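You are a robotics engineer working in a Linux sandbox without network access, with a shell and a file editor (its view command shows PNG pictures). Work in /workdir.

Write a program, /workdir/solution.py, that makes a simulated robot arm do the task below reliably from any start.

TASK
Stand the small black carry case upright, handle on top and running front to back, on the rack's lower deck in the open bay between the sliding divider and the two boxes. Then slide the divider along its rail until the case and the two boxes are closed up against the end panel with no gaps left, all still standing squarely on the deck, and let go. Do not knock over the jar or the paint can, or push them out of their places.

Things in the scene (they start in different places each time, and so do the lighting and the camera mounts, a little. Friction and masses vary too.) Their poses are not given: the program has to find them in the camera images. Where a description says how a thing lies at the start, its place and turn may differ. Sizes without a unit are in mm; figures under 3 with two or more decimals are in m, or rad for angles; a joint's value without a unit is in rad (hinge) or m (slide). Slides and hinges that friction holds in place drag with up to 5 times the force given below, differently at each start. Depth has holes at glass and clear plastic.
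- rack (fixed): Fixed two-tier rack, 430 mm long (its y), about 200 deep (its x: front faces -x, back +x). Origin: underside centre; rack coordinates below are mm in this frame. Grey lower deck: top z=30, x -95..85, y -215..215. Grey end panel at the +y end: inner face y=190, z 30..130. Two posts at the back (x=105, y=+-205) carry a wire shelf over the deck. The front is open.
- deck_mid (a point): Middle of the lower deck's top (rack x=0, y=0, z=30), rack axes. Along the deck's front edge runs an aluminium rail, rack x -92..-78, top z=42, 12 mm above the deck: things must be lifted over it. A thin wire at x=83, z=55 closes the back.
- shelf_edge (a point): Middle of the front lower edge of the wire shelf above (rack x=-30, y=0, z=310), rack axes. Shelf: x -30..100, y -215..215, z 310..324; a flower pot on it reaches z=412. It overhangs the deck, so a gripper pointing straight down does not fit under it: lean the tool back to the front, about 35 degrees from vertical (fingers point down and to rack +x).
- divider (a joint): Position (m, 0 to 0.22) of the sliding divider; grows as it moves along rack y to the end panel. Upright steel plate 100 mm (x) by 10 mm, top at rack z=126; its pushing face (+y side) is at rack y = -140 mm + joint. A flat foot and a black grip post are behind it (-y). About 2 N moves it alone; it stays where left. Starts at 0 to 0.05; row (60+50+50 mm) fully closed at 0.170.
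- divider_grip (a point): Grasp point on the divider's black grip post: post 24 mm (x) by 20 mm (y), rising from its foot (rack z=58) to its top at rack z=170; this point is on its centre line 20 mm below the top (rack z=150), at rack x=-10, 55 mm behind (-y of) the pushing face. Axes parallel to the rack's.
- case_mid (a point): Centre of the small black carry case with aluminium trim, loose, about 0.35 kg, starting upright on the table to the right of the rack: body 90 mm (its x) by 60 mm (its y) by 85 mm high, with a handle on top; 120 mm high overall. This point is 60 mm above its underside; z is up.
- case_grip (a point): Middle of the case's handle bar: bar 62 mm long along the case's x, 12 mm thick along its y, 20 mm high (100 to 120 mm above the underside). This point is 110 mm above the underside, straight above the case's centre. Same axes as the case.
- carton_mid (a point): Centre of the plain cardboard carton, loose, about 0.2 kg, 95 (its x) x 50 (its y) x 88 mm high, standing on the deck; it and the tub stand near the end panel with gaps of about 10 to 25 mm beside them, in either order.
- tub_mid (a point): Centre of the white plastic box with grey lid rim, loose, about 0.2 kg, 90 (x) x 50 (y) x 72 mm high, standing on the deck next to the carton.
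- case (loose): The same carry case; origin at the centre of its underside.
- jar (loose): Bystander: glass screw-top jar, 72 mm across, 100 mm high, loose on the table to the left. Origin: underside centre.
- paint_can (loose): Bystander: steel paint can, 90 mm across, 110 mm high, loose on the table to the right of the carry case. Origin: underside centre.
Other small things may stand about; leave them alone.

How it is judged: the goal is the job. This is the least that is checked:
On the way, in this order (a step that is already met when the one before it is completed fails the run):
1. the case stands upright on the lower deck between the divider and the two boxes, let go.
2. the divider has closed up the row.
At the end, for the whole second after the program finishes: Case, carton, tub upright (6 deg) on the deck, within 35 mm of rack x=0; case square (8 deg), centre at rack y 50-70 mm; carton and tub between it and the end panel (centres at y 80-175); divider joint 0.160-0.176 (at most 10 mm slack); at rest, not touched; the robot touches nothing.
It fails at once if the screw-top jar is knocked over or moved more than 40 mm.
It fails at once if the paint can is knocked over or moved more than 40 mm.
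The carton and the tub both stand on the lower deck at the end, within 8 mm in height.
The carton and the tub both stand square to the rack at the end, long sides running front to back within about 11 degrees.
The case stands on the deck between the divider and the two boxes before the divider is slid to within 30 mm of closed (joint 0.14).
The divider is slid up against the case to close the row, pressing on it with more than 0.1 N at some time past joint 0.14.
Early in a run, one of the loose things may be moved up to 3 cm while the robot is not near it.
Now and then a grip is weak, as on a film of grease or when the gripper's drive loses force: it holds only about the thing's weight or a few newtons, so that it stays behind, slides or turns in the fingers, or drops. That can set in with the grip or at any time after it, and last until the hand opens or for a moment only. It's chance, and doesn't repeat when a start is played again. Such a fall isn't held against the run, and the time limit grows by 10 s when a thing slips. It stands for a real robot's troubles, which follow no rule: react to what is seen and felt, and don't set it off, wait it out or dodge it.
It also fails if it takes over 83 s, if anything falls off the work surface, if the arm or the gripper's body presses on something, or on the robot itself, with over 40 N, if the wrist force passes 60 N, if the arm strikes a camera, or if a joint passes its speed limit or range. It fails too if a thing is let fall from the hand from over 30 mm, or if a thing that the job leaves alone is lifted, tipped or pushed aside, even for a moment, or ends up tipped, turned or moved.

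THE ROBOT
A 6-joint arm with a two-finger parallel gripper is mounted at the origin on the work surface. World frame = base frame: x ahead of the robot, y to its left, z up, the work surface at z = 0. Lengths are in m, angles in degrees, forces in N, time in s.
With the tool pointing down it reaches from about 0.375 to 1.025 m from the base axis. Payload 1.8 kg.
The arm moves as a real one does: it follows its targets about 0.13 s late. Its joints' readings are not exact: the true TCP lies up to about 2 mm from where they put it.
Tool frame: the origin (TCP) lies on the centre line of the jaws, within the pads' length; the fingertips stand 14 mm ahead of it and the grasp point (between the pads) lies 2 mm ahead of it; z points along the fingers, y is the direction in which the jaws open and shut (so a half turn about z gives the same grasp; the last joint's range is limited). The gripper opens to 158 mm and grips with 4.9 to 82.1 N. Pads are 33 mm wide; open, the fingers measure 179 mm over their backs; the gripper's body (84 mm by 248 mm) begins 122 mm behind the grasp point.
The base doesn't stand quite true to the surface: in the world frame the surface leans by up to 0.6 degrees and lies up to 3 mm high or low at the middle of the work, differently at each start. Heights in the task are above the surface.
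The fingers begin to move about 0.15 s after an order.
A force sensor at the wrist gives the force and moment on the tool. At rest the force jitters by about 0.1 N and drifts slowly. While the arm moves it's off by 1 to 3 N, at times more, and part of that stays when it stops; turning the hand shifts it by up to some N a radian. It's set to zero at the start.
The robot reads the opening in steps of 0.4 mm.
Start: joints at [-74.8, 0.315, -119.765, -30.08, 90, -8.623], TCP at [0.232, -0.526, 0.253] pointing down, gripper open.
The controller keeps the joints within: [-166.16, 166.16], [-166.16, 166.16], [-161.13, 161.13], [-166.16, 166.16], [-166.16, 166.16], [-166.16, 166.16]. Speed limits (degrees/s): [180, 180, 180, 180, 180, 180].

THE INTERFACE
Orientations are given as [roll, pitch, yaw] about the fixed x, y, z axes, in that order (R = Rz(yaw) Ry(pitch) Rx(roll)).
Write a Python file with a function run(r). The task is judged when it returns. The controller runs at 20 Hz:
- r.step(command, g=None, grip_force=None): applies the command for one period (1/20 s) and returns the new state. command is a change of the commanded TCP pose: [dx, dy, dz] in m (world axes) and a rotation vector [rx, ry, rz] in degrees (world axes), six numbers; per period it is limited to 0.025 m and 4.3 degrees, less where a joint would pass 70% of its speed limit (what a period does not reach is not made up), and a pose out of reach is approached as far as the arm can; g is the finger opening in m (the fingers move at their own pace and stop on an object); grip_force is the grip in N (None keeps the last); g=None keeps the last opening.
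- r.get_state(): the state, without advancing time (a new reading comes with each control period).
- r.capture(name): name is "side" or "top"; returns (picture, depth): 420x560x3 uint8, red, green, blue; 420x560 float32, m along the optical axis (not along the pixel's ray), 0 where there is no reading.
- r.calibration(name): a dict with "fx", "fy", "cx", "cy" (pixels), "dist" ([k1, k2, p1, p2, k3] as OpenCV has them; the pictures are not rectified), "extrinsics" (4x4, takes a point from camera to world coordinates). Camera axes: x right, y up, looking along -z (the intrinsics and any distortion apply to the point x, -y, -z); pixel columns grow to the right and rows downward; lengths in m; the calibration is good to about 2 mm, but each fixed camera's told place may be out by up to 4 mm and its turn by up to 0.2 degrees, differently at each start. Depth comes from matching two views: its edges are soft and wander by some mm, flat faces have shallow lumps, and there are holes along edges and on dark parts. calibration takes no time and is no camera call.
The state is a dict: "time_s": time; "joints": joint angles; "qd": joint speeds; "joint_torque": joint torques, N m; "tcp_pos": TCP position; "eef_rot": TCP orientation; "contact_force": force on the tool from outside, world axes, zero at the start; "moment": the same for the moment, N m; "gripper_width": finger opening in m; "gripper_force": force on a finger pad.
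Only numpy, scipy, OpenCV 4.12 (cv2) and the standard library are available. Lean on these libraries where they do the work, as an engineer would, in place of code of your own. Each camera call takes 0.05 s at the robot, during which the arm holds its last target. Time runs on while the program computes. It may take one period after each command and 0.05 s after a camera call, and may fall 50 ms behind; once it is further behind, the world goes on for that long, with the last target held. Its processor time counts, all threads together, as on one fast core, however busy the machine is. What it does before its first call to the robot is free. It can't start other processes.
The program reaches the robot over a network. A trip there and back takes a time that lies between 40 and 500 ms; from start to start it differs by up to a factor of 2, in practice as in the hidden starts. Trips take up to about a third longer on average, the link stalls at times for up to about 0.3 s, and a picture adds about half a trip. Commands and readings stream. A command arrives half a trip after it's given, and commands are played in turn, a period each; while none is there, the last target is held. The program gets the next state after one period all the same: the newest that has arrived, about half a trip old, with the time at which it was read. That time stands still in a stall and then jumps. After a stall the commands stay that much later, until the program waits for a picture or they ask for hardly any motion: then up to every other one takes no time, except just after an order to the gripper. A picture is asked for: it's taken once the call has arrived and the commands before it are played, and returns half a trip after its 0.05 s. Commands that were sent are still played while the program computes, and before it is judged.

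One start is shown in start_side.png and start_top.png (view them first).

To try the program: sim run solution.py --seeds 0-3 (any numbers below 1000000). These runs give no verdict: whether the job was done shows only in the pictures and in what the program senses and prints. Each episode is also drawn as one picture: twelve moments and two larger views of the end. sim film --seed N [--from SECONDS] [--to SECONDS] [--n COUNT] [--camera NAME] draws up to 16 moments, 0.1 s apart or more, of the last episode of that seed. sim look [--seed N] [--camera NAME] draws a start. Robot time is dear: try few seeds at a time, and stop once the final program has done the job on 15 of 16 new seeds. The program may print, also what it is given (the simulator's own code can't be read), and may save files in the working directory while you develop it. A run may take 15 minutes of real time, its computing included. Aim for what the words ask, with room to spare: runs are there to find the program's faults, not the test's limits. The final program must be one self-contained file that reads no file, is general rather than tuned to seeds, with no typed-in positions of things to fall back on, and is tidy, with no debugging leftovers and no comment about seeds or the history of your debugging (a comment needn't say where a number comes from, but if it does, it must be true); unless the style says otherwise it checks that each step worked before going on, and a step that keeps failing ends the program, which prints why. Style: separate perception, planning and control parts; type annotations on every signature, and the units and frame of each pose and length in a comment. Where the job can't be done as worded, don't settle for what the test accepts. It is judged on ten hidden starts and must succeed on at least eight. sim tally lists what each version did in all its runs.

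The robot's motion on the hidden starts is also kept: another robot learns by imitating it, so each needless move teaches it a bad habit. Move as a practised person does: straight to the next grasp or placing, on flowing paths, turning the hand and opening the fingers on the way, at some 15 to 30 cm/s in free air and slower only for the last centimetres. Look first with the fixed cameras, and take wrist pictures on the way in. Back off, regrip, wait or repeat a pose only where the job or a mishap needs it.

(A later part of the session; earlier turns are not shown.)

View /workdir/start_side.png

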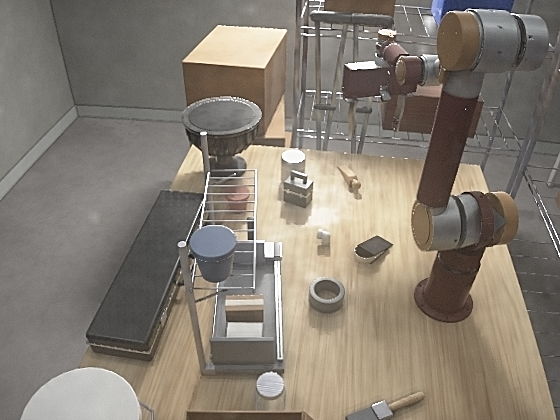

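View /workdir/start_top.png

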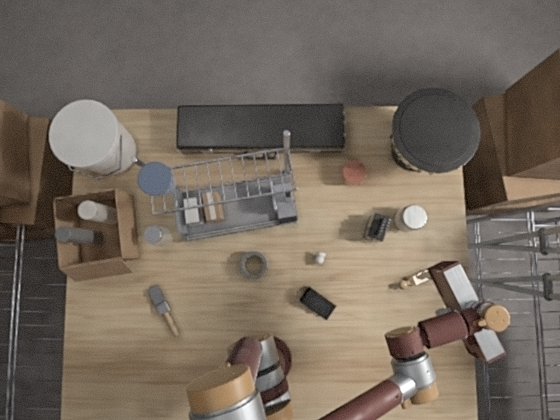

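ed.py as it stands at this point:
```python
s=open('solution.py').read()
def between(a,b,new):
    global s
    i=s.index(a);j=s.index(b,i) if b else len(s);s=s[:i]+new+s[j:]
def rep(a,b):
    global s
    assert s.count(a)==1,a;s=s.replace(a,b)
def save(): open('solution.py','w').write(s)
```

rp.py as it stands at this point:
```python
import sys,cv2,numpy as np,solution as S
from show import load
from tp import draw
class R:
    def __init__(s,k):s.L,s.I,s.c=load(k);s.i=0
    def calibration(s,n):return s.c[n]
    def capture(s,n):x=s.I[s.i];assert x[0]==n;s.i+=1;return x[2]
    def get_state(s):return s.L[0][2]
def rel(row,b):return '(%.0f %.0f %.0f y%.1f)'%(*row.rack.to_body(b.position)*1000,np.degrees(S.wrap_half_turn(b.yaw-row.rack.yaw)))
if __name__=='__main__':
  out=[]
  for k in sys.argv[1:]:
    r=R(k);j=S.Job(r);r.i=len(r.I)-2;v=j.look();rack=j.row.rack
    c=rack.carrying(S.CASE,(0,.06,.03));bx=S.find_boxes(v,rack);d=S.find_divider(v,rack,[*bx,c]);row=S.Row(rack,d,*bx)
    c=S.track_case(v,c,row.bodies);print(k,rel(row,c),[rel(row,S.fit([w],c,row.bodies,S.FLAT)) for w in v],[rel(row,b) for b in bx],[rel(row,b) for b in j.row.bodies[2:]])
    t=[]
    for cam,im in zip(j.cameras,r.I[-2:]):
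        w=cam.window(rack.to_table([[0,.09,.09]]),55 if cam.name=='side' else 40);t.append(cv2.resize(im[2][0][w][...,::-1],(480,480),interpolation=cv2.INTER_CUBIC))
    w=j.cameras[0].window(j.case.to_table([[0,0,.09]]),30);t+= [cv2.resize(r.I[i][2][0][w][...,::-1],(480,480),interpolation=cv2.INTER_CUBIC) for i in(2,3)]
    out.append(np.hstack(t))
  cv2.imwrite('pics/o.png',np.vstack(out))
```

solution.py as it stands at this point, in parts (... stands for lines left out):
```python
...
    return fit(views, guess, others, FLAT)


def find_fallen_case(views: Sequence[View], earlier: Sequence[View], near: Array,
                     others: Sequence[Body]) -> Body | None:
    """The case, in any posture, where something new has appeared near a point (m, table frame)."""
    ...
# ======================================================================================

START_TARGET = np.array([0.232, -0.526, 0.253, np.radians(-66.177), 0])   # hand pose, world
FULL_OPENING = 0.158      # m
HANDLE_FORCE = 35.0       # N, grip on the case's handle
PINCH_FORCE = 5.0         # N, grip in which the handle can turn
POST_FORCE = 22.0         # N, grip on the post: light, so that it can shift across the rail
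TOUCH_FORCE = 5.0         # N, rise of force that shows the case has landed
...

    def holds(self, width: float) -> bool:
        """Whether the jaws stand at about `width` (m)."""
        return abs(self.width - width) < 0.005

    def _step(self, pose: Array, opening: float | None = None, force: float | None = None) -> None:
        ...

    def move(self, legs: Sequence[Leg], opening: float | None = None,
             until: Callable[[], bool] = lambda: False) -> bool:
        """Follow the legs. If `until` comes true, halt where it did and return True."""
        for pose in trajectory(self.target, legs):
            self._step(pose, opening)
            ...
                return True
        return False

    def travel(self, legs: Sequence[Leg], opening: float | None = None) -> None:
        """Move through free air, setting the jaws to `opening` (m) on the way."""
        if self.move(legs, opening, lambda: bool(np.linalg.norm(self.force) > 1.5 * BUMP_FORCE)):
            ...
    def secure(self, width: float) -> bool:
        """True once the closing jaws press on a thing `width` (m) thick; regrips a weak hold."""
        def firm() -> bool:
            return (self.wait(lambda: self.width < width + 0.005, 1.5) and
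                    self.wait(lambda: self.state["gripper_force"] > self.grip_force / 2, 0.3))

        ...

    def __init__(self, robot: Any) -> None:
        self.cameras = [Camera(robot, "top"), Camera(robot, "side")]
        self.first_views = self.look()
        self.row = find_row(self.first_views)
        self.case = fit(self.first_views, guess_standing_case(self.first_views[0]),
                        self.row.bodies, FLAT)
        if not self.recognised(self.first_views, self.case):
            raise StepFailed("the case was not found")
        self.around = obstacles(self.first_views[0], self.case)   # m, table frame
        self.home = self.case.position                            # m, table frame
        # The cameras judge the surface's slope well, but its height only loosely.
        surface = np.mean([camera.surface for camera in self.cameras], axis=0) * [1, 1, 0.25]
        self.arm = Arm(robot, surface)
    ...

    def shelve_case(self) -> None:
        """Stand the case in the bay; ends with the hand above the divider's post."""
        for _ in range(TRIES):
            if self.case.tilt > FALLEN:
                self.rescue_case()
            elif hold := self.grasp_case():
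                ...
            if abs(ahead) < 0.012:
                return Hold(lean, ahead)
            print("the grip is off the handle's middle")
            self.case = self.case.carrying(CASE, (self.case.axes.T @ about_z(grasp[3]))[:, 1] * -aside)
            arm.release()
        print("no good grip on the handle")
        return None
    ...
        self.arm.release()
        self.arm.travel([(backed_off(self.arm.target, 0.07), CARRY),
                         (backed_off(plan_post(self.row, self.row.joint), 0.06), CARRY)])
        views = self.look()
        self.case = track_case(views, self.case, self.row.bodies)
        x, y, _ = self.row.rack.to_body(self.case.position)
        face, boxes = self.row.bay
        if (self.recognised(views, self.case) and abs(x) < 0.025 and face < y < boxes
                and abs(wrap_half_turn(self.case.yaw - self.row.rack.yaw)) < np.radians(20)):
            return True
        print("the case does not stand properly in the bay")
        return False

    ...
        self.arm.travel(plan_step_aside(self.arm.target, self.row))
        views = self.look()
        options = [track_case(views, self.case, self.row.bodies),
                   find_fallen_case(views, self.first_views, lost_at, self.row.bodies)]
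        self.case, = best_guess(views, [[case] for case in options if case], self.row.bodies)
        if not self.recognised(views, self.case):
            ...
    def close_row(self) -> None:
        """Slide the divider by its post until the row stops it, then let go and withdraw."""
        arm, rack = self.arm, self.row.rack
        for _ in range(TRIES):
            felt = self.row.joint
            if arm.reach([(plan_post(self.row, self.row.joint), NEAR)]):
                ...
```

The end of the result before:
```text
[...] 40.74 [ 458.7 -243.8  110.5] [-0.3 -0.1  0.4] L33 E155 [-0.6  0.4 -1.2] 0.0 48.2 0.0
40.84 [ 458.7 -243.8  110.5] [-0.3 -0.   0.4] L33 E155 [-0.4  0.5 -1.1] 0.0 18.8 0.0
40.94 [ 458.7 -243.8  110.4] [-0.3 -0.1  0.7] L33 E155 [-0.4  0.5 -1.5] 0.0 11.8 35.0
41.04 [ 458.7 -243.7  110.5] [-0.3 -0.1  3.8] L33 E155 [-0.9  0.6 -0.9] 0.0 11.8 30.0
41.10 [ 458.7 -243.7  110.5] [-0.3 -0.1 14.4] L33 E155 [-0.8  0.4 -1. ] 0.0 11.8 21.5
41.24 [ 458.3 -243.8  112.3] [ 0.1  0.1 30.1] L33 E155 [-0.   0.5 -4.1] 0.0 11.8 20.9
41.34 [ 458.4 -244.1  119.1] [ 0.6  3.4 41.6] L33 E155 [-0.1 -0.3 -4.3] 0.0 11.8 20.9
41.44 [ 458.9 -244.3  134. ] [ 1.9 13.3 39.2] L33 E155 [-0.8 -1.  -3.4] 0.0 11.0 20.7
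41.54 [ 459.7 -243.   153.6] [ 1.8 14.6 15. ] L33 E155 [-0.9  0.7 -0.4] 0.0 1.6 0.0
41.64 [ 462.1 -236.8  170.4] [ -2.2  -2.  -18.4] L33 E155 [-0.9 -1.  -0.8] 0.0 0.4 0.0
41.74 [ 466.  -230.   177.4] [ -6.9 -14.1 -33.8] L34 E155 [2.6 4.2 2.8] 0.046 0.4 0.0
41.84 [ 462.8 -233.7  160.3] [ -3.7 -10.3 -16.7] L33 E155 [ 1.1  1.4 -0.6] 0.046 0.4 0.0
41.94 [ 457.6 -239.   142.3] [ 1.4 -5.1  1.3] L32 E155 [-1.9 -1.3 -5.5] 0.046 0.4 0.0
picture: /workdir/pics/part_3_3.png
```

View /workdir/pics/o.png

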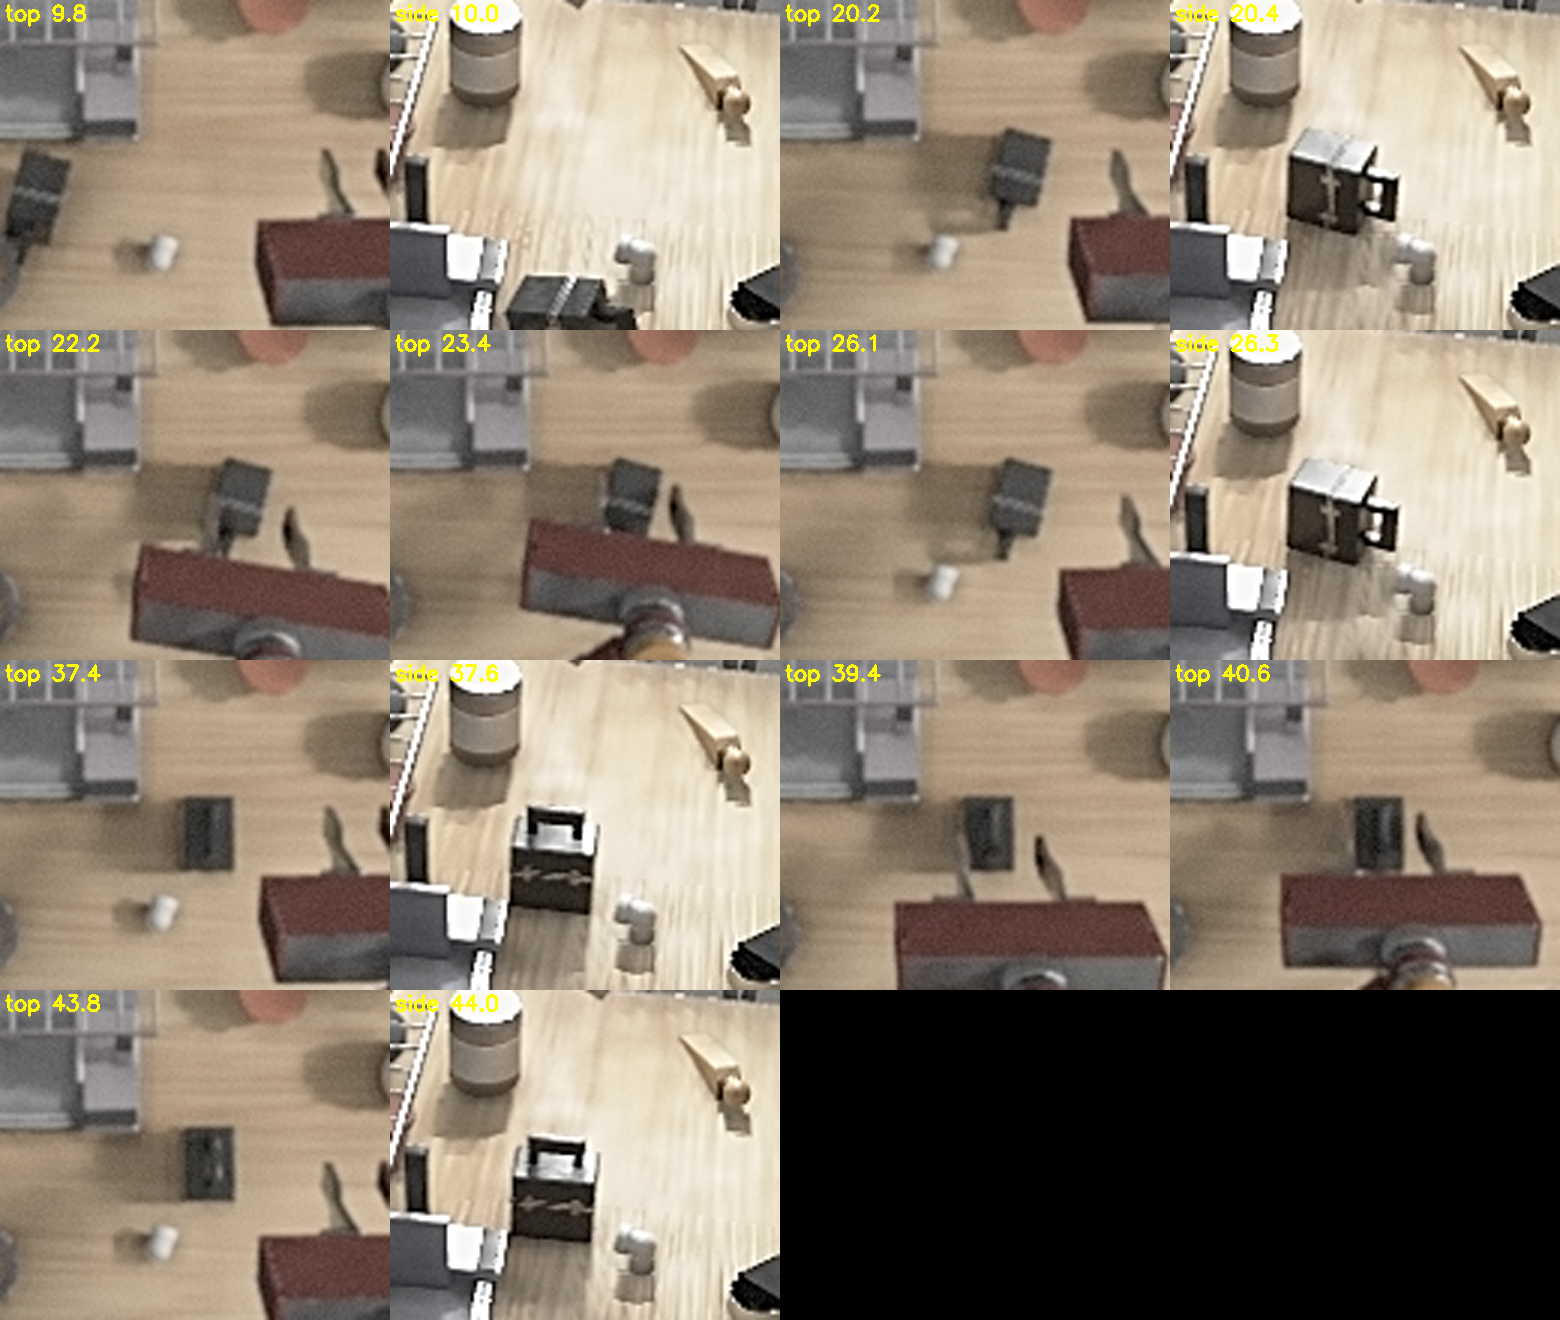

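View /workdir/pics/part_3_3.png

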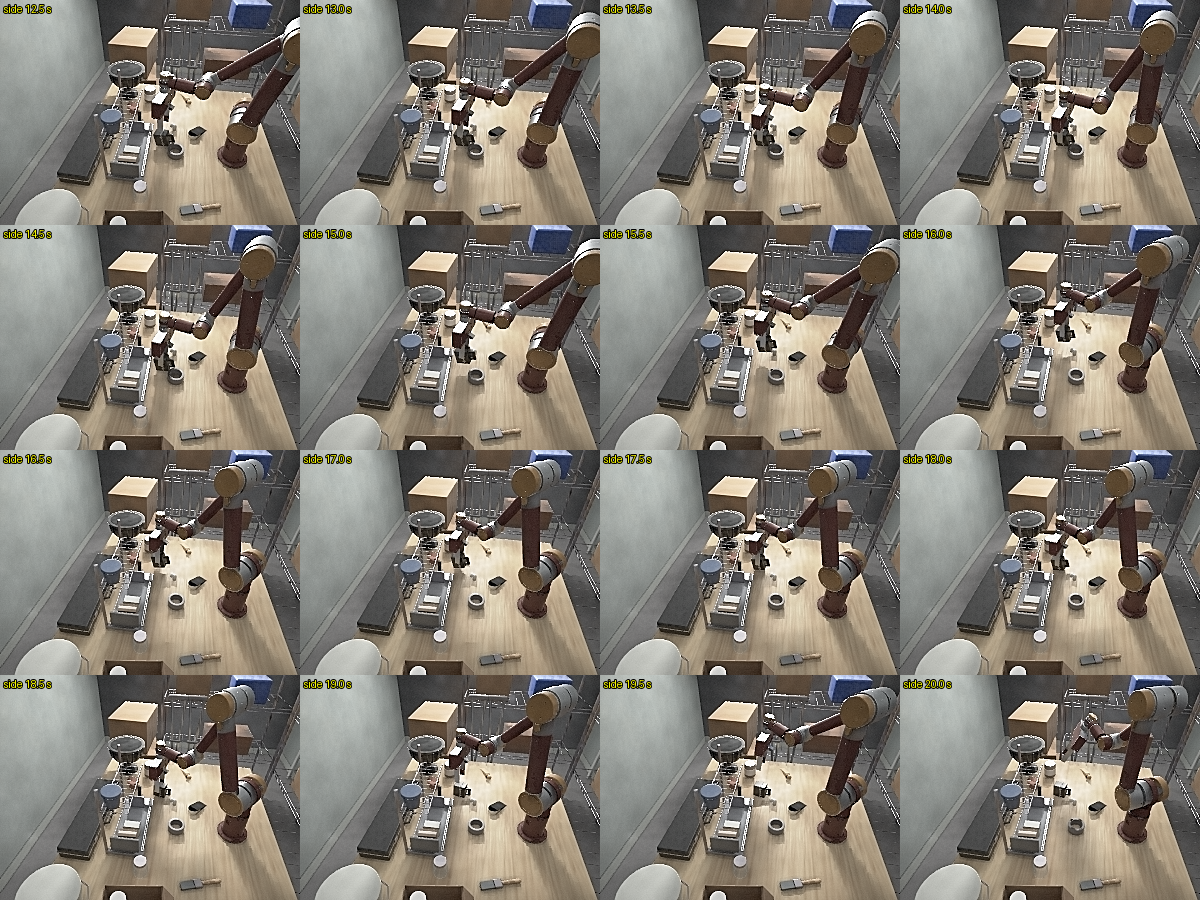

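```bash
cd /workdir; cat > edit6.py <<'E'
from ed import *
rep('''def find_fallen_case(''','''def without(view: View, body: Body) -> View:
    """The view as it would be with bare table in place of the body."""
    window = view.camera.window(body.corners(), margin=2)
    depth = view.depth.copy()
    depth[window] = -view.camera.origin[2] / view.camera.rays[window][..., 2]
    return replace(view, depth=depth)


def find_fallen_case(''')
between('        self.first_views = self.look()','        # The cameras judge','''        views = self.look()
        self.row = find_row(views)
        self.case = fit(views, guess_standing_case(views[0]), self.row.bodies, FLAT)
        if not self.recognised(views, self.case):
            raise StepFailed("the case was not found")
        self.background = [without(view, self.case) for view in views]
        self.around = obstacles(views[0], self.case)   # m, table frame
        self.home = self.case.position                 # m, table frame
''')
rep("views, self.first_views, lost_at","views, self.background, lost_at")
rep("TRIES = 5\n","CASE_TRIES, DIVIDER_TRIES = 7, 4   # standing a fallen case up takes one or two tries\n")
rep('''        for _ in range(TRIES):
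            if self.case.tilt''','''        for _ in range(CASE_TRIES):
            if self.case.tilt''')
rep("range(TRIES)","range(DIVIDER_TRIES)")
rep('''            self.case = self.case.carrying(CASE, (self.case.axes.T @ about_z(grasp[3]))[:, 1] * -aside)
''','''            centred = self.case.position - aside * about_z(grasp[3])[:, 1]   # by the closing jaws
            self.case = replace(self.case, position=centred)
''')
between('        """Follow the legs. If','    def travel(','''        """Follow the legs, jaws at `opening` (m). If `until` comes true, halt and return True."""
        for pose in trajectory(self.target, legs):
            self._step(pose, opening)
            opening = None
            if until():
                if self.width > HANDLE_WIDTH - WIDTH_TOLERANCE:   # else the jaws have just emptied
                    self._ease_off()
                return True
        return False

    def _ease_off(self) -> None:
        """Take the target, which runs ahead of the arm, back to where the hand is."""
        halt = hand_pose(self.position, *self.target[3:])
        steps = int(np.linalg.norm(halt - self.target) / 0.010) + 1
        for pose in reachable(np.linspace(self.target, halt, steps + 1)[1:]):
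            self._step(pose)

''')
rep("abs(self.width - width) < 0.005","abs(self.width - width) < WIDTH_TOLERANCE")
rep("self.width < width + 0.005","self.width < width + WIDTH_TOLERANCE")
rep("FULL_OPENING = 0.158      # m\n","FULL_OPENING = 0.158      # m\nWIDTH_TOLERANCE = 0.005   # m, jaws this close to a thing's width are taken to hold it\n")
save()
E
python3 edit6.py
cat > t3.py <<'E'
from rp import *
r=R('0.36232');j=S.Job(r);r.i=[i for i,x in enumerate(r.I) if x[1]>20][0];v=j.look()
c=S.find_fallen_case(v,j.background,np.array([.47,-.28,0]),j.row.bodies);t=S.track_case(v,j.case,j.row.bodies)
c,=S.best_guess(v,[[t],[c]],j.row.bodies);print(rel(j.row,c),np.degrees(c.tilt))
E
python3 t3.py
cat > hook2.py <<'E'

def HOOK(w,st,g,f):
    # emulated loss of drive force on the post, lasting until the hand is opened
    if not hasattr(w,'n'): w.n=0
    if abs(st['gripper_width']-.02)<.002 and st['gripper_force']>15:
        w.n+=1
        if w.n==12: print('  EMULATED WEAK POST GRIP');return (g,4.9) if w.key=='0.34412' else (.06,4.9)
    return g,f
E
cat solution.py logw.py hook2.py > dev.py; sim run dev.py --seeds 6-7; sed -n '/^# Planning/,$p' solution.py
```

```text
(-94 -340 47 y8.1) 93.1048713281712
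seed 6: ran (22.6 s, 0.41 s of it while the program computed)
  peaks (forces smoothed over 0.04 s; joint_speed as a share of its limit): {'wrist_N': 20.87, 'joint_speed': 0.51}
  printed:
    KEY 0.40021
      t0.0 case(rack) [ -46. -403.    0.] yaw -0.3 tilt 0 ag 0.91 bay [-0.094  0.04 ]
      t2.7 case(rack) [ -45. -401.    0.] yaw -3.2 tilt 0 ag 0.82 bay [-0.094  0.04 ]
      t10.9 case(rack) [ -0. -31.  30.] yaw 1.5 tilt 0 ag 0.83 bay [-0.094  0.034]
      EMULATED WEAK POST GRIP
      felt 0.0844 width 0.060
    the row is not closed yet
      felt 0.1706 width 0.020
      t20.7 case(rack) [-0. 56. 30.] yaw 4.2 tilt 0 ag 0.94 bay [0.03  0.064]
    done: the row is closed
seed 7: ran (22.99 s, 0.43 s of it while the program computed)
  peaks (forces smoothed over 0.04 s; joint_speed as a share of its limit): {'wrist_N': 30.37, 'joint_speed': 0.5}
  printed:
    KEY 0.34412
      t0.0 case(rack) [   5. -509.    0.] yaw 13.0 tilt 0 ag 0.91 bay [-0.128  0.041]
      t2.8 case(rack) [   4. -509.    0.] yaw 11.1 tilt 0 ag 0.93 bay [-0.128  0.041]
      t11.3 case(rack) [  2. -44.  30.] yaw 1.3 tilt 0 ag 0.92 bay [-0.128  0.041]
      EMULATED WEAK POST GRIP
      felt 0.1354 width 0.041
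    the row is not closed yet
      felt 0.1699 width 0.020
      t21.3 case(rack) [ 3. 57. 30.] yaw -6.3 tilt 0 ag 0.96 bay [0.03  0.079]
    done: the row is closed
seed 6 drawn, picture: /workdir/pics/film_33_6.png
seed 7 drawn, picture: /workdir/pics/film_33_7.png
2 run
# Planning
# ======================================================================================
# A hand pose is (x, y, z, yaw, lean): the TCP in m, table frame, then the hand's heading and
# its lean from the vertical in rad. The jaws stay level; the fingers lean towards the heading.

PERIOD = 0.05                         # s
LEAN = np.radians(33)                 # rad, lean for working under the shelf
ELBOW_LIMIT = np.radians(158)         # rad, the joint's range less a margin
FAST, CARRY, NEAR, FEEL = 0.28, 0.17, 0.11, 0.022   # m/s
TURN_RATE = np.radians(55)            # rad/s
HANDLE = np.array([0, 0, 0.111])      # m, case frame: TCP when holding the handle
POST = np.array([-0.011, -0.055, 0.155])   # m, divider frame: TCP when holding the post
HANDLE_WIDTH, POST_WIDTH = 0.012, 0.020    # m, between the jaws
OPENING, WIDE_OPENING = 0.046, 0.076  # m, jaws when reaching in; wide for a thing that may shift

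Leg = tuple[Array, float]             # hand pose to pass, and speed (m/s) on the way there


@dataclass(frozen=True)
class Hold:
    """How the case sits in the hand."""
    lean: float = LEAN    # rad, the hand's lean at which the case is upright
    ahead: float = 0.0    # m, from the TCP to the handle's middle, along the hand's heading


def hand_pose(position: Array, yaw: float, lean: float) -> Array:
    """Hand pose from a TCP position (m, table frame), a heading and a lean (rad)."""
    return np.r_[position, yaw, lean]


def hand_axes(pose: Array) -> Rotation:
    """Orientation of the tool frame at a hand pose."""
    return Rotation.from_euler("xyz", [np.pi, -pose[4], pose[3]])


def finger_axis(poses: Array) -> Array:
    """Unit vectors along the fingers, table frame."""
    yaw, lean = poses[..., 3], poses[..., 4]
    return np.stack([np.sin(lean) * np.cos(yaw), np.sin(lean) * np.sin(yaw), -np.cos(lean)], -1)


def backed_off(pose: Array, distance: float) -> Array:
    """The hand pose drawn back along the fingers by `distance` (m)."""
    return pose - np.r_[distance * finger_axis(pose), 0, 0]


def raised(pose: Array, height: float) -> Array:
    """The hand pose lifted by `height` (m)."""
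    return pose + [0, 0, height, 0, 0]


def elbow_angle(poses: Array) -> Array:
    """How far the elbow folds (rad) at hand poses. Links (m) are fitted to joint readings."""
    shoulder_z, upper_arm, forearm, side_offset, wrist, hand = (
        0.3041, 0.4517, 0.423, 0.0862, 0.200, 0.2913)
    fingers = finger_axis(poses)
    centre = poses[..., :3] - hand * fingers
    x, y = centre[..., 0], centre[..., 1]
    base = np.arctan2(y, x) - np.arcsin(np.minimum(side_offset / np.hypot(x, y), 1))
    sideways = np.stack([-np.sin(base), np.cos(base), np.zeros_like(base)], -1)
    link = np.cross(fingers, sideways)
    link *= wrist / np.linalg.norm(link, axis=-1, keepdims=True)
    span = np.sum((centre - link - side_offset * sideways - [0, 0, shoulder_z]) ** 2, axis=-1)
    return np.arccos(np.clip((span - upper_arm ** 2 - forearm ** 2) / (2 * upper_arm * forearm),
                             -1, 1))


def reachable(poses: Array) -> Array:
    """The hand poses with their lean eased as far as the elbow needs near the robot's base."""
    trials = np.repeat(poses[..., None, :], 80, axis=-2)
    trials[..., 4] *= np.linspace(0, 1, 80)
    eased = poses.copy()
    eased[..., 4] *= np.cumprod(elbow_angle(trials) < ELBOW_LIMIT, axis=-1).mean(axis=-1)
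    return eased


def trajectory(start: Array, legs: Sequence[Leg]) -> Array:
    """One hand pose per period along the legs, with rounded corners and soft starts and stops."""
    poses, times = [start], [0.0]
    for pose, speed in legs:
        change = reachable(pose) - reachable(poses[-1])
        times.append(times[-1] + max(np.linalg.norm(change[:3]) / speed,
                                     np.linalg.norm(change[3:]) / TURN_RATE, 1e-3))
        poses.append(pose)
    ticks = np.arange(0, times[-1] + PERIOD, PERIOD)
    path = reachable(np.column_stack([np.interp(ticks, times, column)
                                      for column in np.transpose(poses)]))
    path[0] = start
    window = np.hanning(11)[1:-1]
    path = np.pad(path, ((len(window) // 2 - 1, len(window) // 2), (0, 0)), mode="edge")
    return ndimage.convolve1d(path, window / window.sum(), axis=0, mode="nearest")


def clearance(pose: Array, row: Row) -> float:
    """Gap (m) from the gripper's body and the wrist at a hand pose to the shelf or the divider."""
    shelf = np.mgrid[-0.03:0.10:6j, -0.215:0.215:30j, 0.31:0.324:2j].reshape(3, -1).T   # m, rack
    points = np.vstack([row.rack.to_table(shelf), row.divider.corners()])
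    local = (points - pose[:3]) @ hand_axes(pose).as_matrix()
    outside = np.maximum(HAND[:, None, :, 0] - local, local - HAND[:, None, :, 1])
    return float(np.linalg.norm(np.maximum(outside, 0), axis=-1).min())


def clear_of_rack(pose: Array, row: Row) -> Array:
    """The hand pose, moved the shortest way out to the rack's front or right until it is clear."""
    for distance in np.arange(0, 0.3, 0.005):
        for axis in row.rack.axes.T[:2]:
            moved = pose - np.r_[distance * axis, 0, 0]
            if clearance(reachable(moved), row) > 0.018:
                return moved
    raise StepFailed("there is no way past the rack")


def plan_place(row: Row, hold: Hold = Hold()) -> Array:
    """Hand pose with the case standing in the middle of the bay."""
    face, boxes = row.bay
    if boxes - face < 0.075:
        raise StepFailed("the bay is too narrow for the case")
    spot = HANDLE + [-0.005 - max(hold.ahead, -0.003), (face + boxes) / 2, DECK_Z]   # m, rack frame
    return reachable(hand_pose(row.rack.to_table(spot), row.rack.yaw, LEAN))


def plan_grasp(case: Body, row: Row) -> tuple[Array, float]:
    """Hand pose on the handle, and the lean (rad) at which the case will then hang upright."""
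    turn = wrap_half_turn(case.yaw - row.rack.yaw)
    tipped = float(np.arcsin(case.axes[:, 2] @ about_z(row.rack.yaw + turn)[:, 0]))
    lean = min(plan_place(row)[4] - tipped, LEAN)
    # Near the shelf the hand turns less than the case has; the closing jaws square the handle.
    for short in np.radians(np.arange(0, 31, 5)):
        yaw = row.rack.yaw + turn - np.clip(turn, -short, short)
        grasp = reachable(hand_pose(case.to_table(HANDLE), yaw, lean))
        if clearance(grasp, row) > 0.006:
            return grasp, grasp[4] + tipped
    raise StepFailed("the shelf is in the way of the case's handle")


def plan_opening(grasp: Array, around: Array) -> float:
    """Jaw opening (m) for the handle: as wide as the points `around` (m, table frame) allow."""
    ahead, aside, above = ((around - grasp[:3]) @ about_z(grasp[3])).T
    room = np.min(np.abs(aside), where=(np.abs(ahead) < 0.05) & (above > -0.030), initial=np.inf)
    return float(np.clip(2 * (room - 0.024), OPENING, WIDE_OPENING))


def plan_rescue(case: Body, row: Row, around: Array) -> tuple[Array, float, bool]:
    """A downward hand pose on a fallen case, the width gripped (m), and if it is on the handle.

    The jaws close along the case's level axis, so that it can swing upright by its handle.
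    Where the rack or the points `around` (m, table frame) prevent that, they take its body.
    """
    on_side = abs(case.axes[2, 0]) < abs(case.axes[2, 1])
    jaws = case.axes[:, 0 if on_side else 1]
    yaw = wrap_half_turn(np.arctan2(jaws[1], jaws[0]) + np.pi / 2)
    body_width, handle_width = np.diff(CASE[:2, 0 if on_side else 1])[:, 0]
    for along, width in ((0.113, handle_width), (0.045, body_width), (0.025, body_width)):
        on_handle = bool(width == handle_width)
        pose = hand_pose(case.to_table([0, 0, along]) + [0, 0, -0.004 if on_handle else 0.018],
                         yaw, 0.0)
        ahead, aside, above = ((around - pose[:3]) @ about_z(yaw)).T
        in_the_way = (np.abs(ahead) < 0.019) & (np.abs(aside) < width / 2 + 0.026) & (above > -0.014)
        if (in_the_way.sum() < 6 and elbow_angle(pose) < ELBOW_LIMIT
                and min(clearance(raised(pose, lift), row) for lift in (0, 0.04)) > 0.008):
            return pose, float(width), on_handle
    raise StepFailed("the case has fallen over where the hand cannot reach it")


def plan_free_spot(near: Array, around: Array) -> Array:
    """A spot on the table close to `near` and clear of the points `around` (m, table frame)."""
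    spots = near[:2] + np.mgrid[-0.06:0.06:13j, -0.06:0.06:13j].reshape(2, -1).T
    room = KDTree(around[around[:, 2] > 0.025, :2]).query(spots)[0]
    merit = 4 * np.minimum(room, 0.085) - np.linalg.norm(spots - near[:2], axis=1)
    return np.r_[spots[np.argmax(merit)], 0.0]


def plan_past_rack(poses: Sequence[Array], speed: float, row: Row) -> list[Leg]:
    """Legs at `speed` (m/s) from the first hand pose through the others, clear of the rack."""
    return [(clear_of_rack(pose, row), speed) for start, end in zip(poses, poses[1:])
            for pose in np.linspace(start, end, 7)[1:]]


def plan_park(start: Array, end: Array, row: Row) -> list[Leg]:
    """Carry the case from hand pose `start` to above hand pose `end`, right of the rack."""
    x, y, _ = row.rack.to_body(start[:3])
    level = max(end[2] + 0.09, start[2])   # m, table z of the TCP on the way
    route = [start, clear_of_rack(raised(start, level - start[2]), row)]
    if y > -0.22:   # stay in front of the divider
        route += [hand_pose(row.rack.to_table([min(x, -0.15), along, level]), *start[3:])
                  for along in (y, -0.28)]
    return plan_past_rack(route + [raised(end, level - end[2]), raised(end, 0.035)], CARRY, row)


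def plan_carry(grasp: Array, place: Array, row: Row) -> list[Leg]:
    """Carry the case round the front of the divider, over the rail and down onto the deck."""
    def over(x: float, y: float, underside: float) -> Array:   # m, rack frame
        return hand_pose(row.rack.to_table(HANDLE + [x, y, underside]), *place[3:])

    face = row.bay[0]
    bay_y = row.rack.to_body(place[:3])[1]
    x, y, z = row.rack.to_body(grasp[:3]) - HANDLE
    in_bay = y > face and x > -0.035
    if in_bay:
        legs = [(raised(grasp, 0.012), NEAR)]
    else:
        before_shelf = -0.020 + 0.4 * max(-0.350 - y, 0)
        lift = over(min(x, before_shelf), y, max(0.064, z + 0.020))
        legs = [(hand_pose(lift[:3], *grasp[3:]), CARRY)]
        legs += [(over(-0.120, corner, 0.080), CARRY)
                 for corner in (face - 0.055, min(face + 0.040, bay_y)) if corner > y]
        if x < -0.080 or y < face:
            legs.append((over(-0.080, bay_y, 0.078), CARRY))
        legs.append((over(-0.030, bay_y, 0.066), 1.3 * NEAR))
    return legs + [(raised(place, 0.018), NEAR), (raised(place, 0.005), NEAR / 2),
                   (raised(place, -0.018), FEEL)]


def plan_step_aside(pose: Array, row: Row) -> list[Leg]:
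    """Take the empty hand up and out to the right, from where it hides nothing at the rack."""
    rack = row.rack
    back = backed_off(pose, max(0.06, 0.17 - pose[2]))
    x, y, _ = rack.to_body(back[:3])
    out = hand_pose(rack.to_table([min(x, -0.11), y, 0.23]), *pose[3:])
    aside = hand_pose(rack.to_table([min(x, -0.15), min(y - 0.12, -0.42), 0.25]), rack.yaw, LEAN)
    return plan_past_rack([pose, back, out, aside], CARRY, row)


def plan_post(row: Row, joint: float) -> Array:
    """Hand pose on the grip post at divider position `joint` (m); one lean for the whole rail."""
    def at(position: float) -> Array:
        return hand_pose(row.rack.to_table(POST + [0, FACE_Y + position, 0]), row.rack.yaw, LEAN)

    rail = np.linspace(at(0), at(CLOSED_JOINT), 8)
    return hand_pose(at(joint)[:3], row.rack.yaw, reachable(rail)[:, 4].min())


# ======================================================================================
# Control
# ======================================================================================

START_TARGET = np.array([0.232, -0.526, 0.253, np.radians(-66.177), 0])   # hand pose, world
FULL_OPENING = 0.158      # m
WIDTH_TOLERANCE = 0.005   # m, jaws this close to a thing's width are taken to hold it
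HANDLE_FORCE = 35.0       # N, grip on the case's handle
PINCH_FORCE = 5.0         # N, grip in which the handle can turn
POST_FORCE = 22.0         # N, grip on the post: light, so that it can shift across the rail
TOUCH_FORCE = 5.0         # N, rise of force that shows the case has landed
STALL_FORCE = 5.0         # N, rise of force without progress that shows the row is closed
PUSH_LIMIT = 38.0         # N, most that the hand may feel while it slides the divider
BUMP_FORCE = 15.0         # N, change of force that stops a move in free air


class Arm:
    """Streams hand poses to the robot and reports what the hand feels."""

    def __init__(self, robot: Any, surface: Array) -> None:
        """`surface` is dz/dx, dz/dy and z (m) of the work surface at AREA_MID, world frame."""
        self.robot, self.surface = robot, surface
        self.state = robot.get_state()
        self.grip_force = 0.0   # N, as last ordered
        self.target = raised(START_TARGET, -self._surface_z(START_TARGET))   # hand pose

    def _surface_z(self, position: Array) -> float:
        """World z (m) of the work surface below a position (m, world or table frame)."""
        return float(self.surface @ np.r_[position[:2] - AREA_MID, 1])

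    @property
    def position(self) -> Array:
        """Measured TCP, m, table frame."""
        tcp = np.asarray(self.state["tcp_pos"])
< truncated lines 297-328 >
...      if self.width > HANDLE_WIDTH - WIDTH_TOLERANCE:   # else the jaws have just emptied
                    self._ease_off()
                return True
        return False

    def _ease_off(self) -> None:
        """Take the target, which runs ahead of the arm, back to where the hand is."""
        halt = hand_pose(self.position, *self.target[3:])
        steps = int(np.linalg.norm(halt - self.target) / 0.010) + 1
        for pose in reachable(np.linspace(self.target, halt, steps + 1)[1:]):
            self._step(pose)

    def travel(self, legs: Sequence[Leg], opening: float | None = None) -> None:
        """Move through free air, setting the jaws to `opening` (m) on the way."""
        if self.move(legs, opening, lambda: bool(np.linalg.norm(self.force) > 1.5 * BUMP_FORCE)):
            raise StepFailed("the hand ran into something")

    def reach(self, legs: Sequence[Leg], opening: float | None = None) -> bool:
        """Move close to things, jaws at `opening` (m); False, after halting, on a touch."""
        start = self.force
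        return not self.move(legs, opening,
                             lambda: bool(np.linalg.norm(self.force - start) > 0.6 * BUMP_FORCE))

    def wait(self, done: Callable[[], bool], timeout: float) -> bool:
        """Hold still until `done`, for at most `timeout` (s)."""
        for _ in range(round(timeout / PERIOD)):
            if done():
                return True
            self._step(self.target)
        return done()

    def close(self, force: float) -> None:
        """Start closing the jaws with `force` (N)."""
        self.grip_force = force
        self._step(self.target, 0.0, force)

    def secure(self, width: float) -> bool:
        """True once the closing jaws press on a thing `width` (m) thick; regrips a weak hold."""
        def firm() -> bool:
            return (self.wait(lambda: self.width < width + WIDTH_TOLERANCE, 1.5) and
                    self.wait(lambda: self.state["gripper_force"] > self.grip_force / 2, 0.3))

        if not firm() and self.holds(width):
            print("the grip is weak: gripping again")
            self.release()
            self.close(self.grip_force)
            firm()
        return self.holds(width)

    def release(self) -> None:
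        """Open the jaws clear of what they hold."""
        opening = float(np.clip(self.width + 0.026, OPENING, FULL_OPENING))
        self._step(self.target, opening, HANDLE_FORCE)
        if not self.wait(lambda: self.width > opening - 0.018, 2.0):
            raise StepFailed("the jaws do not open")


# ======================================================================================
# The job
# ======================================================================================

CASE_TRIES, DIVIDER_TRIES = 7, 4   # standing a fallen case up takes one or two tries
FALLEN = np.radians(35)   # rad, tilt beyond which the case has to be stood up first
SEEN = 0.65               # share of agreeing pixels at which a thing counts as recognised
GLIMPSED = 0.40           # the same with the fingers over it


class Job:
    """Runs the steps in turn, checks each one and recovers from slips."""

    def __init__(self, robot: Any) -> None:
        self.cameras = [Camera(robot, "top"), Camera(robot, "side")]
        views = self.look()
        self.row = find_row(views)
        self.case = fit(views, guess_standing_case(views[0]), self.row.bodies, FLAT)
        if not self.recognised(views, self.case):
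            raise StepFailed("the case was not found")
        self.background = [without(view, self.case) for view in views]
        self.around = obstacles(views[0], self.case)   # m, table frame
        self.home = self.case.position                 # m, table frame
        # The cameras judge the surface's slope well, but its height only loosely.
        surface = np.mean([camera.surface for camera in self.cameras], axis=0) * [1, 1, 0.25]
        self.arm = Arm(robot, surface)

    def look(self) -> list[View]:
        """A picture from each camera."""
        return [camera.look() for camera in self.cameras]

    def recognised(self, views: Sequence[View], case: Body, share: float = SEEN) -> bool:
        """Whether the views bear out this pose of the case."""
        return agreement(views, case, self.row.bodies) > share

    def shelve_case(self) -> None:
        """Stand the case in the bay; ends with the hand above the divider's post."""
        for _ in range(CASE_TRIES):
            if self.case.tilt > FALLEN:
                self.rescue_case()
            elif hold := self.grasp_case():
                if abs(hold.lean - plan_place(self.row)[4]) > np.radians(7):
                    print("this hold does not fit under the shelf: setting the case down to regrip")
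                    self.park_case(HANDLE[2], 0.0, hold.lean)
                elif self.carry_case(hold) and self.case_in_bay():
                    return
            self.find_case_again()
        raise StepFailed("the case could not be stood in the bay")

    def grasp_case(self) -> Hold | None:
        """Grip the handle; None on a miss. Looks again close up, as things may have been moved."""
        arm, top = self.arm, self.cameras[0]
        grasp, _ = plan_grasp(self.case, self.row)
        arm.travel([(backed_off(grasp, 0.090), FAST), (backed_off(grasp, 0.045), CARRY)],
                   plan_opening(grasp, self.around))
        views = [top.look()]
        self.case = track_case(views, self.case, self.row.bodies)
        if not self.recognised(views, self.case, GLIMPSED):
            print("the case is not where it was")
            return None
        for _ in range(2):
            grasp, lean = plan_grasp(self.case, self.row)
            lined_up = backed_off(grasp, 0.9 * (arm.target[2] - grasp[2]) / np.cos(grasp[4]))
            if not arm.reach([(lined_up, NEAR), (grasp, 0.8 * NEAR)],
                             plan_opening(grasp, self.around)):
                print("the fingers met something on the way to the handle")
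                return None
            arm.close(HANDLE_FORCE)
            views = [top.look()]
            self.row = Row(self.row.rack, self.row.divider, *find_boxes(views, self.row.rack))
            self.case = track_case(views, self.case, self.row.bodies)
            ahead, aside, _ = (self.case.to_table(HANDLE) - grasp[:3]) @ about_z(grasp[3])
            if not arm.secure(HANDLE_WIDTH):
                break
            if abs(ahead) < 0.012:
                return Hold(lean, ahead)
            print("the grip is off the handle's middle")
            centred = self.case.position - aside * about_z(grasp[3])[:, 1]   # by the closing jaws
            self.case = replace(self.case, position=centred)
            arm.release()
        print("no good grip on the handle")
        return None

    def rescue_case(self) -> None:
        """Stand the fallen case up on a free spot, or take it there as it lies if hemmed in."""
        arm, row = self.arm, self.row
        print("the case has fallen over")
        grip, width, on_handle = plan_rescue(self.case, row, self.around)
        above = raised(grip, 0.16 - grip[2])
        arm.travel(plan_past_rack([arm.target, raised(above, 0.05), above], FAST, row),
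                   width + 0.028)
        if not arm.reach([*plan_past_rack([above, raised(grip, 0.055)], NEAR, row),
                          (raised(grip, 0.04), NEAR), (grip, NEAR / 2)]):
            return
        if on_handle:
            # A light pinch lets the case swing as its handle is drawn up over its base.
            arm.close(PINCH_FORCE)
            hanging = hand_pose(self.case.position + [0, 0, 0.1], *grip[3:])
            halfway = grip + (hanging - grip) * [0.3, 0.3, 0.7, 0, 0]
            if not (arm.secure(width)
                    and arm.reach(plan_past_rack([grip, halfway, hanging], NEAR, row))):
                return
        arm.close(HANDLE_FORCE)
        if not arm.secure(width):
            return
        if on_handle:
            crosswise = width > 2 * HANDLE_WIDTH
            self.park_case(HANDLE[2] + 0.008, np.copysign(np.pi / 2, grip[3]) * crosswise, 0.0)
        else:
            self.park_case(0.060, grip[3], 0.0)

    def park_case(self, height: float, yaw: float, lean: float) -> None:
        """Set the held case down near where it started.

        It should land with the TCP at `height` (m, table frame) and the hand at `yaw`, `lean` (rad).
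        """
        arm = self.arm
        width, spot = arm.width, plan_free_spot(self.home, self.around)
        end = hand_pose(spot + [0, 0, height], yaw, lean)
        arm.move(plan_park(arm.target, end, self.row),
                 until=lambda: not arm.holds(width) or np.linalg.norm(arm.force) > BUMP_FORCE)
        self.put_down(width, height)
        self.case = Body(CASE, spot, np.eye(3))

    def carry_case(self, hold: Hold) -> bool:
        """Take the case to the bay and set it down; False if it did not get there."""
        arm = self.arm
        place = plan_place(self.row, hold)
        forces = [arm.force]

        def landed() -> bool:
            return bool(np.linalg.norm(arm.position[:2] - place[:2]) < 0.020
                        and arm.force[2] > np.median(forces, axis=0)[2] + TOUCH_FORCE)

        def ended() -> bool:
            forces.append(arm.force)
            bumped = np.linalg.norm(arm.force - np.median(forces, axis=0)) > BUMP_FORCE
            return landed() or bumped or not arm.holds(HANDLE_WIDTH)

        arm.move(plan_carry(arm.target, place, self.row), until=ended)
        if np.linalg.norm(arm.target[:2] - place[:2]) > 0.020:
            print("the case slipped or caught on something on the way")
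            self.put_down(HANDLE_WIDTH, HANDLE[2])
            return False
        self.case = self.row.rack.carrying(CASE, (0, np.mean(self.row.bay), DECK_Z))
        return True

    def put_down(self, width: float, height: float) -> None:
        """If the jaws still hold the case at `width` (m), lower it until something bears it.

        `height` is the TCP's (m, table frame) with the case on the bare table.
        """
        arm = self.arm
        floor = raised(arm.target, height - 0.022 - arm.target[2])
        if arm.holds(width):
            arm.move([(floor, 1.3 * FEEL)],
                     until=lambda: arm.force[2] > TOUCH_FORCE / 3 or not arm.holds(width))

    def case_in_bay(self) -> bool:
        """Let go, move on to above the post, and see from there how the case stands."""
        self.arm.release()
        self.arm.travel([(backed_off(self.arm.target, 0.07), CARRY),
                         (backed_off(plan_post(self.row, self.row.joint), 0.06), CARRY)])
        views = self.look()
        self.case = track_case(views, self.case, self.row.bodies)
        x, y, _ = self.row.rack.to_body(self.case.position)
        face, boxes = self.row.bay
        if (self.recognised(views, self.case) and abs(x) < 0.025 and face < y < boxes
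                and abs(wrap_half_turn(self.case.yaw - self.row.rack.yaw)) < np.radians(20)):
            return True
        print("the case does not stand properly in the bay")
        return False

    def find_case_again(self) -> None:
        """After a mishap: open the hand, clear the cameras' view and find where the case is."""
        lost_at = self.arm.position
        self.arm.release()
        self.arm.travel(plan_step_aside(self.arm.target, self.row))
        views = self.look()
        options = [track_case(views, self.case, self.row.bodies),
                   find_fallen_case(views, self.background, lost_at, self.row.bodies)]
        self.case, = best_guess(views, [[case] for case in options if case], self.row.bodies)
        if not self.recognised(views, self.case):
            raise StepFailed("the case was lost from sight")
        self.around = obstacles(views[0], self.case)

    def close_row(self) -> None:
        """Slide the divider by its post until the row stops it, then let go and withdraw."""
        arm, rack = self.arm, self.row.rack
        for _ in range(DIVIDER_TRIES):
            felt = self.row.joint
            if arm.reach([(plan_post(self.row, self.row.joint), NEAR)]):
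                arm.close(POST_FORCE)
                if arm.secure(POST_WIDTH):
                    felt = self.push_divider()
                arm.release()
            arm.travel([(backed_off(arm.target, 0.08), CARRY)])
            views = self.look()
            boxes = find_boxes(views, rack)
            self.row = Row(rack, find_divider(views, rack, boxes), *boxes)
            if (felt + self.row.joint) / 2 > CLOSED_JOINT - 0.006:
                self.check_row(views)
                return
            print("the row is not closed yet")
            arm.travel([(backed_off(plan_post(self.row, self.row.joint), 0.06), CARRY)], OPENING)
        raise StepFailed("the divider does not close the row")

    def check_row(self, views: Sequence[View]) -> None:
        """See that the case and the boxes stand in line between the divider and the end panel."""
        rack = self.row.rack
        expected = rack.carrying(CASE, (0, FACE_Y + CLOSED_JOINT + 0.030, DECK_Z))
        self.case = track_case(views, expected, self.row.bodies)
        places = rack.to_body([self.case.position, self.row.carton.position, self.row.tub.position])
        if (not self.recognised(views, self.case) or np.abs(places[:, 0]).max() > 0.035
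                or self.row.joint > CLOSED_JOINT + 0.008):
            raise StepFailed("the divider is home, but the row does not stand in line")

    def push_divider(self) -> float:
        """Push until the divider stalls or the grip gives way; returns its position (m)."""
        arm, rack = self.arm, self.row.rack
        trail: list[tuple[float, float, float]] = []   # time (s), joint (m), push (N)

        def stopped() -> bool:
            play = (arm.width - POST_WIDTH) / 2
            now, joint = arm.state["time_s"], rack.to_body(arm.position)[1] - POST[1] - FACE_Y - play
            push = -arm.force @ rack.axes[:, 1]
            trail.append((now, joint, push))
            stalled = joint > CLOSED_JOINT - 0.015 and any(
                now - then > 0.15 and joint - was < 0.0006 and push - pushed > STALL_FORCE
                for then, was, pushed in trail)
            return stalled or np.linalg.norm(arm.force) > PUSH_LIMIT or not arm.holds(POST_WIDTH)

        slow_from = plan_post(self.row, CLOSED_JOINT - 0.004)
        legs = [(slow_from, NEAR)] if self.row.joint < CLOSED_JOINT - 0.010 else []
        arm.move(legs + [(plan_post(self.row, CLOSED_JOINT + 0.030), FEEL)], until=stopped)
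        return trail[-1][1]


def run(r: Any) -> None:
    """Do the job with robot `r`, or print why it cannot be finished."""
    try:
        job = Job(r)
        job.shelve_case()
        job.close_row()
        print("done: the row is closed")
    except StepFailed as failure:
        print(f"stopped: {failure}")
```

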